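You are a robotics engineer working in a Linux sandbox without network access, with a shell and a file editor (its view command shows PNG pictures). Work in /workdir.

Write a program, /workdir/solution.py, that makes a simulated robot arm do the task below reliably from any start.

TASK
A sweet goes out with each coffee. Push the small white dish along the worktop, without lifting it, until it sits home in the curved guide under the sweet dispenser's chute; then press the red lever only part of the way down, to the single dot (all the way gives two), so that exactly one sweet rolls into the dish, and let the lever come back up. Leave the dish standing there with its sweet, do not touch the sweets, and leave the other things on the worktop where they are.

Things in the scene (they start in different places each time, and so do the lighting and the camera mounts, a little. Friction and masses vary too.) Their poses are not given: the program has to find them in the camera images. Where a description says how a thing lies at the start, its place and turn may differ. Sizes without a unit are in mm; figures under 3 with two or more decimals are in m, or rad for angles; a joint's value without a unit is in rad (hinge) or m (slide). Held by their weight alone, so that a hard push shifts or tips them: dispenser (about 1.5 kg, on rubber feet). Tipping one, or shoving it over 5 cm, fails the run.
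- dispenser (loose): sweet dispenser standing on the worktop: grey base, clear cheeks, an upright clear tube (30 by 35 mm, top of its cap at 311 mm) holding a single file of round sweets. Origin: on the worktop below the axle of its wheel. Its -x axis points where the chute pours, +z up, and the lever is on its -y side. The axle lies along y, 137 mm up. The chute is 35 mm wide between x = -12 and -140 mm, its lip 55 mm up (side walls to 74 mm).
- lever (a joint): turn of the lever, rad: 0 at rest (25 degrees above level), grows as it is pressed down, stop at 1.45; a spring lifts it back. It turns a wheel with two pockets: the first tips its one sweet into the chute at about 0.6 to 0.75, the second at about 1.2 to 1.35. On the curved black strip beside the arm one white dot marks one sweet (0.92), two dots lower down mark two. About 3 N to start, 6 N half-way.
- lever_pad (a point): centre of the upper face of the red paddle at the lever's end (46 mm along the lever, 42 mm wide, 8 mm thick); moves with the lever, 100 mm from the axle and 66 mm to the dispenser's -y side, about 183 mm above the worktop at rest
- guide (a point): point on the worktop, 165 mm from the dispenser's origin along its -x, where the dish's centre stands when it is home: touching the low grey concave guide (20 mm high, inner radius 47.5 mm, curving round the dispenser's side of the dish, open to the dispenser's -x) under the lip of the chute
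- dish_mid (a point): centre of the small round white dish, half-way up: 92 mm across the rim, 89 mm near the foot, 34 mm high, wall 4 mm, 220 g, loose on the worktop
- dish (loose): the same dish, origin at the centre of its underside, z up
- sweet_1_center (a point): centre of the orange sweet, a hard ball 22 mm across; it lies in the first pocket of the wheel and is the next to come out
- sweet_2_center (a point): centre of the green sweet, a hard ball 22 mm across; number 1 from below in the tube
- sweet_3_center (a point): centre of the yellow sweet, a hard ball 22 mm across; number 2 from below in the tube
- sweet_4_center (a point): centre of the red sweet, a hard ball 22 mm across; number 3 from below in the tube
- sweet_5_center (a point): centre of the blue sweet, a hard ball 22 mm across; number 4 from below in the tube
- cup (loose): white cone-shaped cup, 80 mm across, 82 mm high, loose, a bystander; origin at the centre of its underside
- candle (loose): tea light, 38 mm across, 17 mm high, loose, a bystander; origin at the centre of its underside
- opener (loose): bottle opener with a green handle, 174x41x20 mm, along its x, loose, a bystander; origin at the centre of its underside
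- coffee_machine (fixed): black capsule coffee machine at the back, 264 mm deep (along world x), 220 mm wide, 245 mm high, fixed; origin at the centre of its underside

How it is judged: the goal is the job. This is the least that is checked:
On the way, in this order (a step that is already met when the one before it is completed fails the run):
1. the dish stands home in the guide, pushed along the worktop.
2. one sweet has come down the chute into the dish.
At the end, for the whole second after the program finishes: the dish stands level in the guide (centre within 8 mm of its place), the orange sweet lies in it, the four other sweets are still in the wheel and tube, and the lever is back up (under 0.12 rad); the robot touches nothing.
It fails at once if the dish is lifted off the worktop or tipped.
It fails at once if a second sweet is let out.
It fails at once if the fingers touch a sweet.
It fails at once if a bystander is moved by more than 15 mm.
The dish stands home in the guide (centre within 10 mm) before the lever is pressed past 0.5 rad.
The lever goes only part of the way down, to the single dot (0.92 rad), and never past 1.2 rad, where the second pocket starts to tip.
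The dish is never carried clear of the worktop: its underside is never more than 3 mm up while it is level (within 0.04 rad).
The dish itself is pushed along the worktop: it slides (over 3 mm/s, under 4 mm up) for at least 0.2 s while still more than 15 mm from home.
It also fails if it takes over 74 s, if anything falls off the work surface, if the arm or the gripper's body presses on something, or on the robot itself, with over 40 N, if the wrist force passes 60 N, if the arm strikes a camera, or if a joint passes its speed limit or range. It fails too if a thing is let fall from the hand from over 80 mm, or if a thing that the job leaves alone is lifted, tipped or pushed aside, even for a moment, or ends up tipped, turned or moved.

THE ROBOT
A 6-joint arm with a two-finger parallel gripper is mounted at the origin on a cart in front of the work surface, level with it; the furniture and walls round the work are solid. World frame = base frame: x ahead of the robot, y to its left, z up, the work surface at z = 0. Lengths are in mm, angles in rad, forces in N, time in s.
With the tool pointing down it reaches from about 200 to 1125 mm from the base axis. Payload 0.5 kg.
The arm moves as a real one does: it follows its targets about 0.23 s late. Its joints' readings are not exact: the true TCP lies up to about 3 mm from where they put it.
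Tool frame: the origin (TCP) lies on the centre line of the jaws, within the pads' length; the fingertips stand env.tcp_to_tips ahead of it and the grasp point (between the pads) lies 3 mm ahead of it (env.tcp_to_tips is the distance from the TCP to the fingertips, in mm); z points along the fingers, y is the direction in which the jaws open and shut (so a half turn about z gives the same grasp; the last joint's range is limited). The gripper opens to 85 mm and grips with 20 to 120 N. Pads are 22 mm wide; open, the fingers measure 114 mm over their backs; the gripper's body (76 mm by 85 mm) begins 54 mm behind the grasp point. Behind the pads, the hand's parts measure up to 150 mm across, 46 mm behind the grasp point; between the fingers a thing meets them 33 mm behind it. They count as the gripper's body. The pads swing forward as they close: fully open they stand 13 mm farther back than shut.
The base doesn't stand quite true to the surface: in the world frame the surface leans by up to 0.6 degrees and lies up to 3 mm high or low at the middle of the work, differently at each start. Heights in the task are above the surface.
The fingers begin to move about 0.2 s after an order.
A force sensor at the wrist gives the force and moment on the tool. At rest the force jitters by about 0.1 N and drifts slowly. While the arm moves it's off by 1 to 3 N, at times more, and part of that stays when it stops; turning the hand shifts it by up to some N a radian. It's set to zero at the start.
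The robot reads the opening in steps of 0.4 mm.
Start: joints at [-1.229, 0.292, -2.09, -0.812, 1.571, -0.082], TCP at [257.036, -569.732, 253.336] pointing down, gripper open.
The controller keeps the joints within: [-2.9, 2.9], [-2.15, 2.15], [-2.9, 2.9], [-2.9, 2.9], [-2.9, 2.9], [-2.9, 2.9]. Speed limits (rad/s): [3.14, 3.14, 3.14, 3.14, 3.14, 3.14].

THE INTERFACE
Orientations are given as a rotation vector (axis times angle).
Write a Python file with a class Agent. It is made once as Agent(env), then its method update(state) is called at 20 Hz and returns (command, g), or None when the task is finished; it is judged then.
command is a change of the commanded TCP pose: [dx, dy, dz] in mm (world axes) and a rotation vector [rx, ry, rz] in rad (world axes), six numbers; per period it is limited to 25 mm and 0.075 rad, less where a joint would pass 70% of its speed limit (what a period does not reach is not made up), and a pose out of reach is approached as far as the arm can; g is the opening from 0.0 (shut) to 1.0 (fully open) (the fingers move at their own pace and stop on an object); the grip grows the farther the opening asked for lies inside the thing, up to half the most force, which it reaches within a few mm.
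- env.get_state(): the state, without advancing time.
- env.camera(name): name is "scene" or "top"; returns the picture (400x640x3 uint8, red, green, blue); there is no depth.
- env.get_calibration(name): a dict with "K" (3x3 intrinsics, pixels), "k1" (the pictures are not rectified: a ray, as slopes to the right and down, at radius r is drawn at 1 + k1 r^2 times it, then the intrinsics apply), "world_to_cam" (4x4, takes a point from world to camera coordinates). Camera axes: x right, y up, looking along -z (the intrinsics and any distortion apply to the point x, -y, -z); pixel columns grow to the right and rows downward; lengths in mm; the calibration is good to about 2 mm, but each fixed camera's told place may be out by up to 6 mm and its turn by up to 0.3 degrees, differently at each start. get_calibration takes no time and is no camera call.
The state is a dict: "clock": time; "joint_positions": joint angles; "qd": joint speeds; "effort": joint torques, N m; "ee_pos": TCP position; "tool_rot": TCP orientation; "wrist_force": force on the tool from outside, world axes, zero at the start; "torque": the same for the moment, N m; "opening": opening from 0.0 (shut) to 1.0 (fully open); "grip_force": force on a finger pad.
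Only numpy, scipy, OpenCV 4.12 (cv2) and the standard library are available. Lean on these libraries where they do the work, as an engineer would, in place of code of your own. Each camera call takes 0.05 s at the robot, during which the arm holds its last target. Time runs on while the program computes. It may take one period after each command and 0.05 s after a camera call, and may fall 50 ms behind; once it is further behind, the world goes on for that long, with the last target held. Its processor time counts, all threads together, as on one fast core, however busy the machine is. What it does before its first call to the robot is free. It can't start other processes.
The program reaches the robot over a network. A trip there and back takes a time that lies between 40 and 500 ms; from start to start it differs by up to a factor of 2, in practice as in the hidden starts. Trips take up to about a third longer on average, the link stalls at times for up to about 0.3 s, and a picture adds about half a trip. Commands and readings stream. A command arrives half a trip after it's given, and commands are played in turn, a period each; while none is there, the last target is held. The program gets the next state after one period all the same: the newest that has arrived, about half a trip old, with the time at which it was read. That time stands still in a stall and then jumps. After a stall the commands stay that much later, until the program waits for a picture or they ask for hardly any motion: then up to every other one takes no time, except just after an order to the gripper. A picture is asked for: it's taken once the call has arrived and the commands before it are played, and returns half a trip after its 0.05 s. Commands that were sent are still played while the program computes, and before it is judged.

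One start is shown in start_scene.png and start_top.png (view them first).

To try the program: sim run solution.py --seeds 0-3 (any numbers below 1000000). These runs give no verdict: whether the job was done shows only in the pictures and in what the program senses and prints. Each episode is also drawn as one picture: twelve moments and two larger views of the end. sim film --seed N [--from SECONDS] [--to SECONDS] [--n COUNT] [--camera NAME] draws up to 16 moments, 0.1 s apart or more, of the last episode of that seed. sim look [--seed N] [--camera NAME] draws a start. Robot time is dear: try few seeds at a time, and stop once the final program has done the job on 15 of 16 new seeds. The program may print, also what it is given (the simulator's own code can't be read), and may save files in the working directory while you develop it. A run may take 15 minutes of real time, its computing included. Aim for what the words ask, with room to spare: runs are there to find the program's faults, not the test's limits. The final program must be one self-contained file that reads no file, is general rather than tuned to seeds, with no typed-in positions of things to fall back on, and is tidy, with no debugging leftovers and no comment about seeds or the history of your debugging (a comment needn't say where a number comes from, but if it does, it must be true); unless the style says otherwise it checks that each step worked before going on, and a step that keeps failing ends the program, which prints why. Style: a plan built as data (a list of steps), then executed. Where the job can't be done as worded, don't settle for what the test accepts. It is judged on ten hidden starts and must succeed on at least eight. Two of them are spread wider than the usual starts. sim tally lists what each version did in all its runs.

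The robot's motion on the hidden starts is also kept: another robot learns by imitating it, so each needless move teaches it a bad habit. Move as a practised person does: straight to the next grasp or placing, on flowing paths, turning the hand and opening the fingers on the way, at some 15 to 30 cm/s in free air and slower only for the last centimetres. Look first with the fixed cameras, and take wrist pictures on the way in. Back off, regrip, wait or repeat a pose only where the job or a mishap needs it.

View /workdir/start_scene.png

View /workdir/start_top.png

```bash
cd /workdir; ls -la; sim --help; sim run --help; sim look --help; sim film --help; nproc; python3 -c "import matplotlib; print('mpl')"
```

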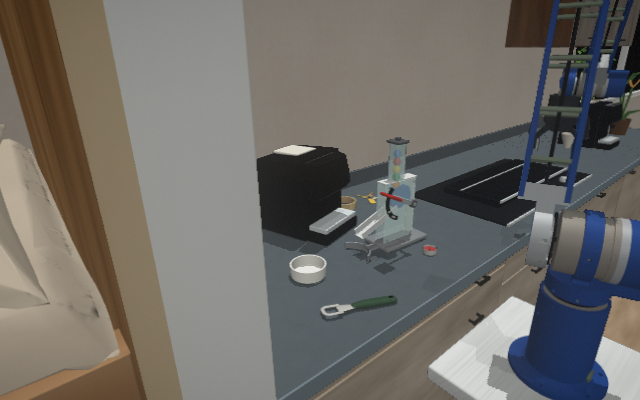

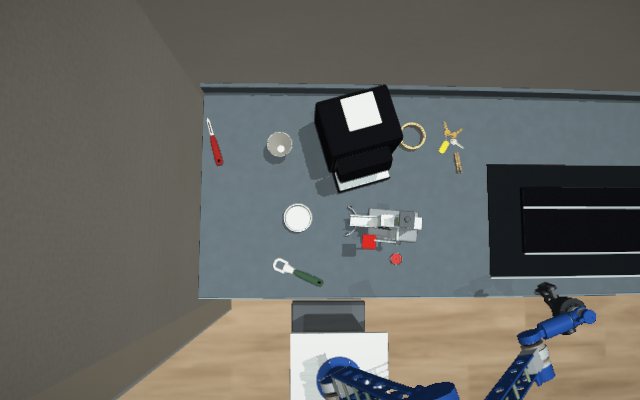

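```text
total 548
drwxr-xr-x  3 agent agent   4096 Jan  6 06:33 .
drwxr-xr-x 23 root  root    4096 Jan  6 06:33 ..
drwxr-xr-x  2 agent agent   4096 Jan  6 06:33 pics
-rw-r--r--  1 agent agent 308636 Jan  1  1970 start_scene.png
-rw-r--r--  1 agent agent 236946 Jan  1  1970 start_top.png
usage: sim [-h] {run,look,film,tally} ...

positional arguments:
  {run,look,film,tally}

options:
  -h, --help            show this help message and exit
usage: sim run [-h] [--seeds SEEDS] [--film] program

positional arguments:
  program

options:
  -h, --help     show this help message and exit
  --seeds SEEDS
  --film
usage: sim look [-h] [--seed SEED] [--camera CAMERA]

options:
  -h, --help       show this help message and exit
  --seed SEED
  --camera CAMERA
usage: sim film [-h] [--seed SEED] [--from START] [--to STOP] [--n N]
                [--camera CAMERA]

options:
  -h, --help       show this help message and exit
  --seed SEED
  --from START
  --to STOP
  --n N
  --camera CAMERA
4
Traceback (most recent call last):
  File "<string>", line 1, in <module>
    import matplotlib; print('mpl')
    ^^^^^^^^^^^^^^^^^
ModuleNotFoundError: No module named 'matplotlib'
```

```bash
cd /workdir; for s in 1 2 3; do sim look --seed $s; done; sim look --seed 1 --camera top; ls -la pics; sim tally; python3 -c "
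import cv2,scipy,numpy,sys;print(cv2.__version__,scipy.__version__,numpy.__version__,sys.version)"
```

```text
picture: /workdir/pics/look_1.png
picture: /workdir/pics/look_2.png
picture: /workdir/pics/look_3.png
picture: /workdir/pics/look_4.png
total 1176
drwxr-xr-x 2 agent agent   4096 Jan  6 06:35 .
drwxr-xr-x 3 agent agent   4096 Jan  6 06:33 ..
-rw-r--r-- 1 agent agent 311211 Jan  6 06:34 look_1.png
-rw-r--r-- 1 agent agent 318467 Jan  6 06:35 look_2.png
-rw-r--r-- 1 agent agent 316717 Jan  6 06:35 look_3.png
-rw-r--r-- 1 agent agent 242086 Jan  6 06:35 look_4.png
no runs yet
4.12.0 1.16.1 2.3.5 3.13.15 (main, Aug  5 2026, 12:25:43) [GCC 15.3.0]
```

View /workdir/pics/look_1.png

View /workdir/pics/look_2.png

View /workdir/pics/look_3.png

View /workdir/pics/look_4.png

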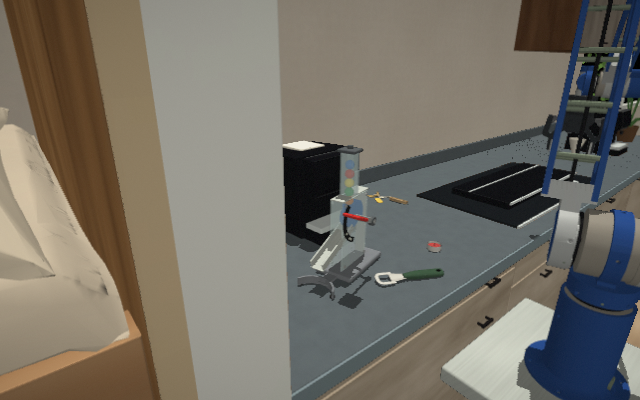

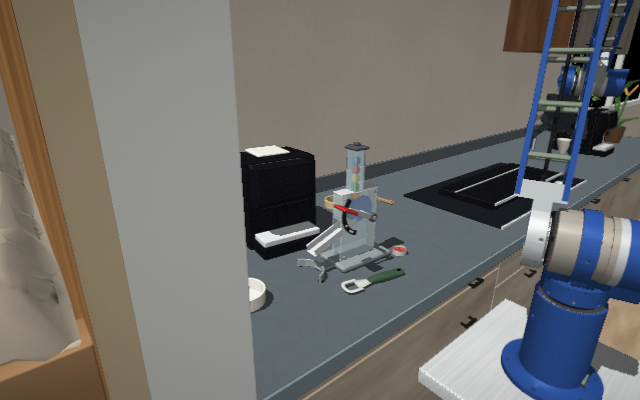

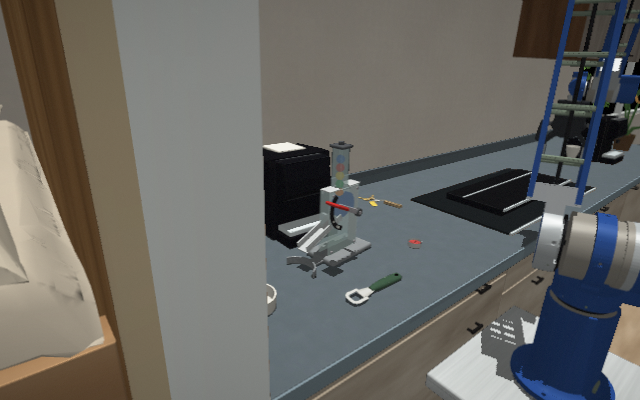

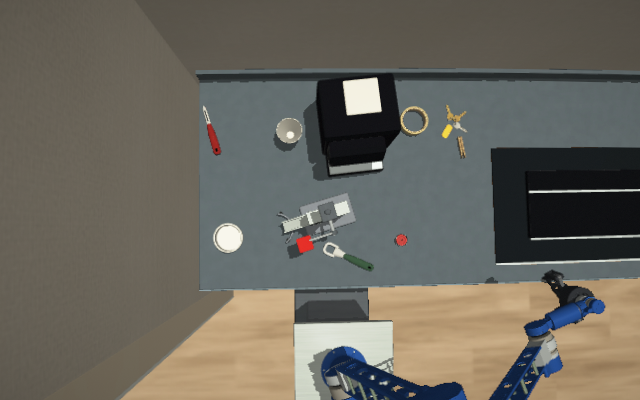

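```bash
cd /workdir; mkdir -p dev data; cat > dev/probe.py <<'E'
import numpy as np, pickle, time, os, glob
class Agent:
    def __init__(s, env):
        s.env=env
        d={'cal':{n:env.get_calibration(n) for n in('scene','top')}}
        d['st']=env.get_state()
        d['img']={n:env.camera(n) for n in('scene','top')}
        d['tips']=env.tcp_to_tips
        n=len(glob.glob('/workdir/data/p_*.pkl'))
        print(d['cal'],d['st'],d['tips'],env.get_state()['clock'],[a for a in dir(env) if a[0]!='_'])
        pickle.dump(d,open('/workdir/data/p_%d_%d.pkl'%(time.time(),os.getpid()),'wb'))
    def update(s,st): return None
E
time sim run dev/probe.py --seeds 0-1; ls data pics
```

```text
seed 0: ran (1.62 s)
  peaks (forces smoothed over 0.04 s; joint_speed as a share of its limit): {'wrist_N': 0.05, 'joint_speed': 0.0}
  printed:
    {'scene': {'K': array([[376.82490356,   0.        , 318.00683664],
           [  0.        , 376.82490356, 197.49662713],
           [  0.        ,   0.        ,   1.        ]]), 'k1': -0.009315128282234946, 'world_to_cam': array([[-6.56854956e-01, -7.53415434e-01, -3.01123124e-02,
             3.96034575e+02],
           [ 2.41060962e-01, -2.47670464e-01,  9.38375700e-01,
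            -2.78032228e+02],
           [-7.14444665e-01,  6.09117826e-01,  3.44302621e-01,
            -6.33243200e+02],
           [ 0.00000000e+00,  0.00000000e+00,  0.00000000e+00,
             1.00000000e+00]])}, 'top': {'K': array([[489.61253651,   0.        , 325.70280385],
           [  0.        , 489.61253651, 195.28106536],
           [  0.        ,   0.        ,   1.        ]]), 'k1': -0.07575811077583132, 'world_to_cam': array([[ 2.71098703e-03, -9.99691512e-01,  2.46887008e-02,
             7.15896797e+01],
           [ 9.95883121e-01,  4.93597569e-03,  9.05121245e-02,
            -5.90026712e+02],
           [-9.06060654e-02,  2.43416833e-02,  9.95589284e-01,
            -1.54637485e+03],
           [ 0.00000000e+00,  0.00000000e+00,  0.00000000e+00,
             1.00000000e+00]])}} {'clock': 0.0, 'joint_positions': array([-1.228808  ,  0.29267727, -2.09173979, -0.81106098,  1.5707998 ,
           -0.08182908]), 'qd': array([ 0.00072603, -0.00031156, -0.00251144, -0.00212459, -0.00142554,
            0.00021543]), 'effort': array([-3.44845154e-02, -1.74117020e+01,  9.30993454e+00, -1.77478694e+00,
           -2.10959427e-03,  5.42660796e-03]), 'ee_pos': array([ 256.76548243, -568.98536853,  252.15449285]), 'tool_rot': array([-2.63766408,  1.70367432,  0.00318304]), 'wrist_force': array([0., 0., 0.]), 'torque': array([-8.97813769e-05, -1.26325266e-03,  7.64154669e-04]), 'grip_force': 0.0, 'opening': 1.0008196721311473} 22.0 0.2667 ['Unreachable', 'camera', 'get_calibration', 'get_state', 'tcp_to_tips']
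seed 1: ran (1.62 s)
  peaks (forces smoothed over 0.04 s; joint_speed as a share of its limit): {'wrist_N': 0.06, 'joint_speed': 0.0}
  printed:
    {'scene': {'K': array([[376.82490356,   0.        , 318.00683664],
           [  0.        , 376.82490356, 197.49662713],
           [  0.        ,   0.        ,   1.        ]]), 'k1': -0.009315128282234946, 'world_to_cam': array([[-6.27843064e-01, -7.78339807e-01,  4.80321508e-04,
             4.29271517e+02],
           [ 2.72885810e-01, -2.19543653e-01,  9.36661048e-01,
            -2.93109235e+02],
           [-7.28935128e-01,  5.88207216e-01,  3.50236848e-01,
            -6.23666678e+02],
           [ 0.00000000e+00,  0.00000000e+00,  0.00000000e+00,
             1.00000000e+00]])}, 'top': {'K': array([[489.61253651,   0.        , 325.70280385],
           [  0.        , 489.61253651, 195.28106536],
           [  0.        ,   0.        ,   1.        ]]), 'k1': -0.07575811077583132, 'world_to_cam': array([[-1.89578670e-02, -9.99250069e-01,  3.37624031e-02,
             6.62933752e+01],
           [ 9.98022293e-01, -1.68887340e-02,  6.05497567e-02,
            -5.53063713e+02],
           [-5.99341443e-02,  3.48435252e-02,  9.97594019e-01,
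            -1.55698523e+03],
           [ 0.00000000e+00,  0.00000000e+00,  0.00000000e+00,
             1.00000000e+00]])}} {'clock': 0.0, 'joint_positions': array([-1.2288079 ,  0.29269167, -2.09175225, -0.8110761 ,  1.57079818,
           -0.08179314]), 'qd': array([-0.00010709,  0.00083814, -0.00249595,  0.00050886,  0.0018555 ,
            0.00144894]), 'effort': array([ 1.52213747e-01, -1.74850932e+01,  9.28818336e+00, -1.77042815e+00,
            2.06107683e-02,  1.26229790e-02]), 'ee_pos': array([ 256.76407914, -568.982143  ,  252.14199581]), 'tool_rot': array([-2.63762864,  1.7037184 ,  0.00319925]), 'wrist_force': array([0., 0., 0.]), 'torque': array([0.01464182, 0.00976065, 0.0055172 ]), 'grip_force': 0.0, 'opening': 1.0008196721311473} 22.0 0.2833 ['Unreachable', 'camera', 'get_calibration', 'get_state', 'tcp_to_tips']
2 run
data:
p_1799217347_955.pkl
p_1799217349_954.pkl

pics:
look_1.png
look_2.png
look_3.png
look_4.png

real	0m16.430s
user	0m0.049s
sys	0m0.024s
```

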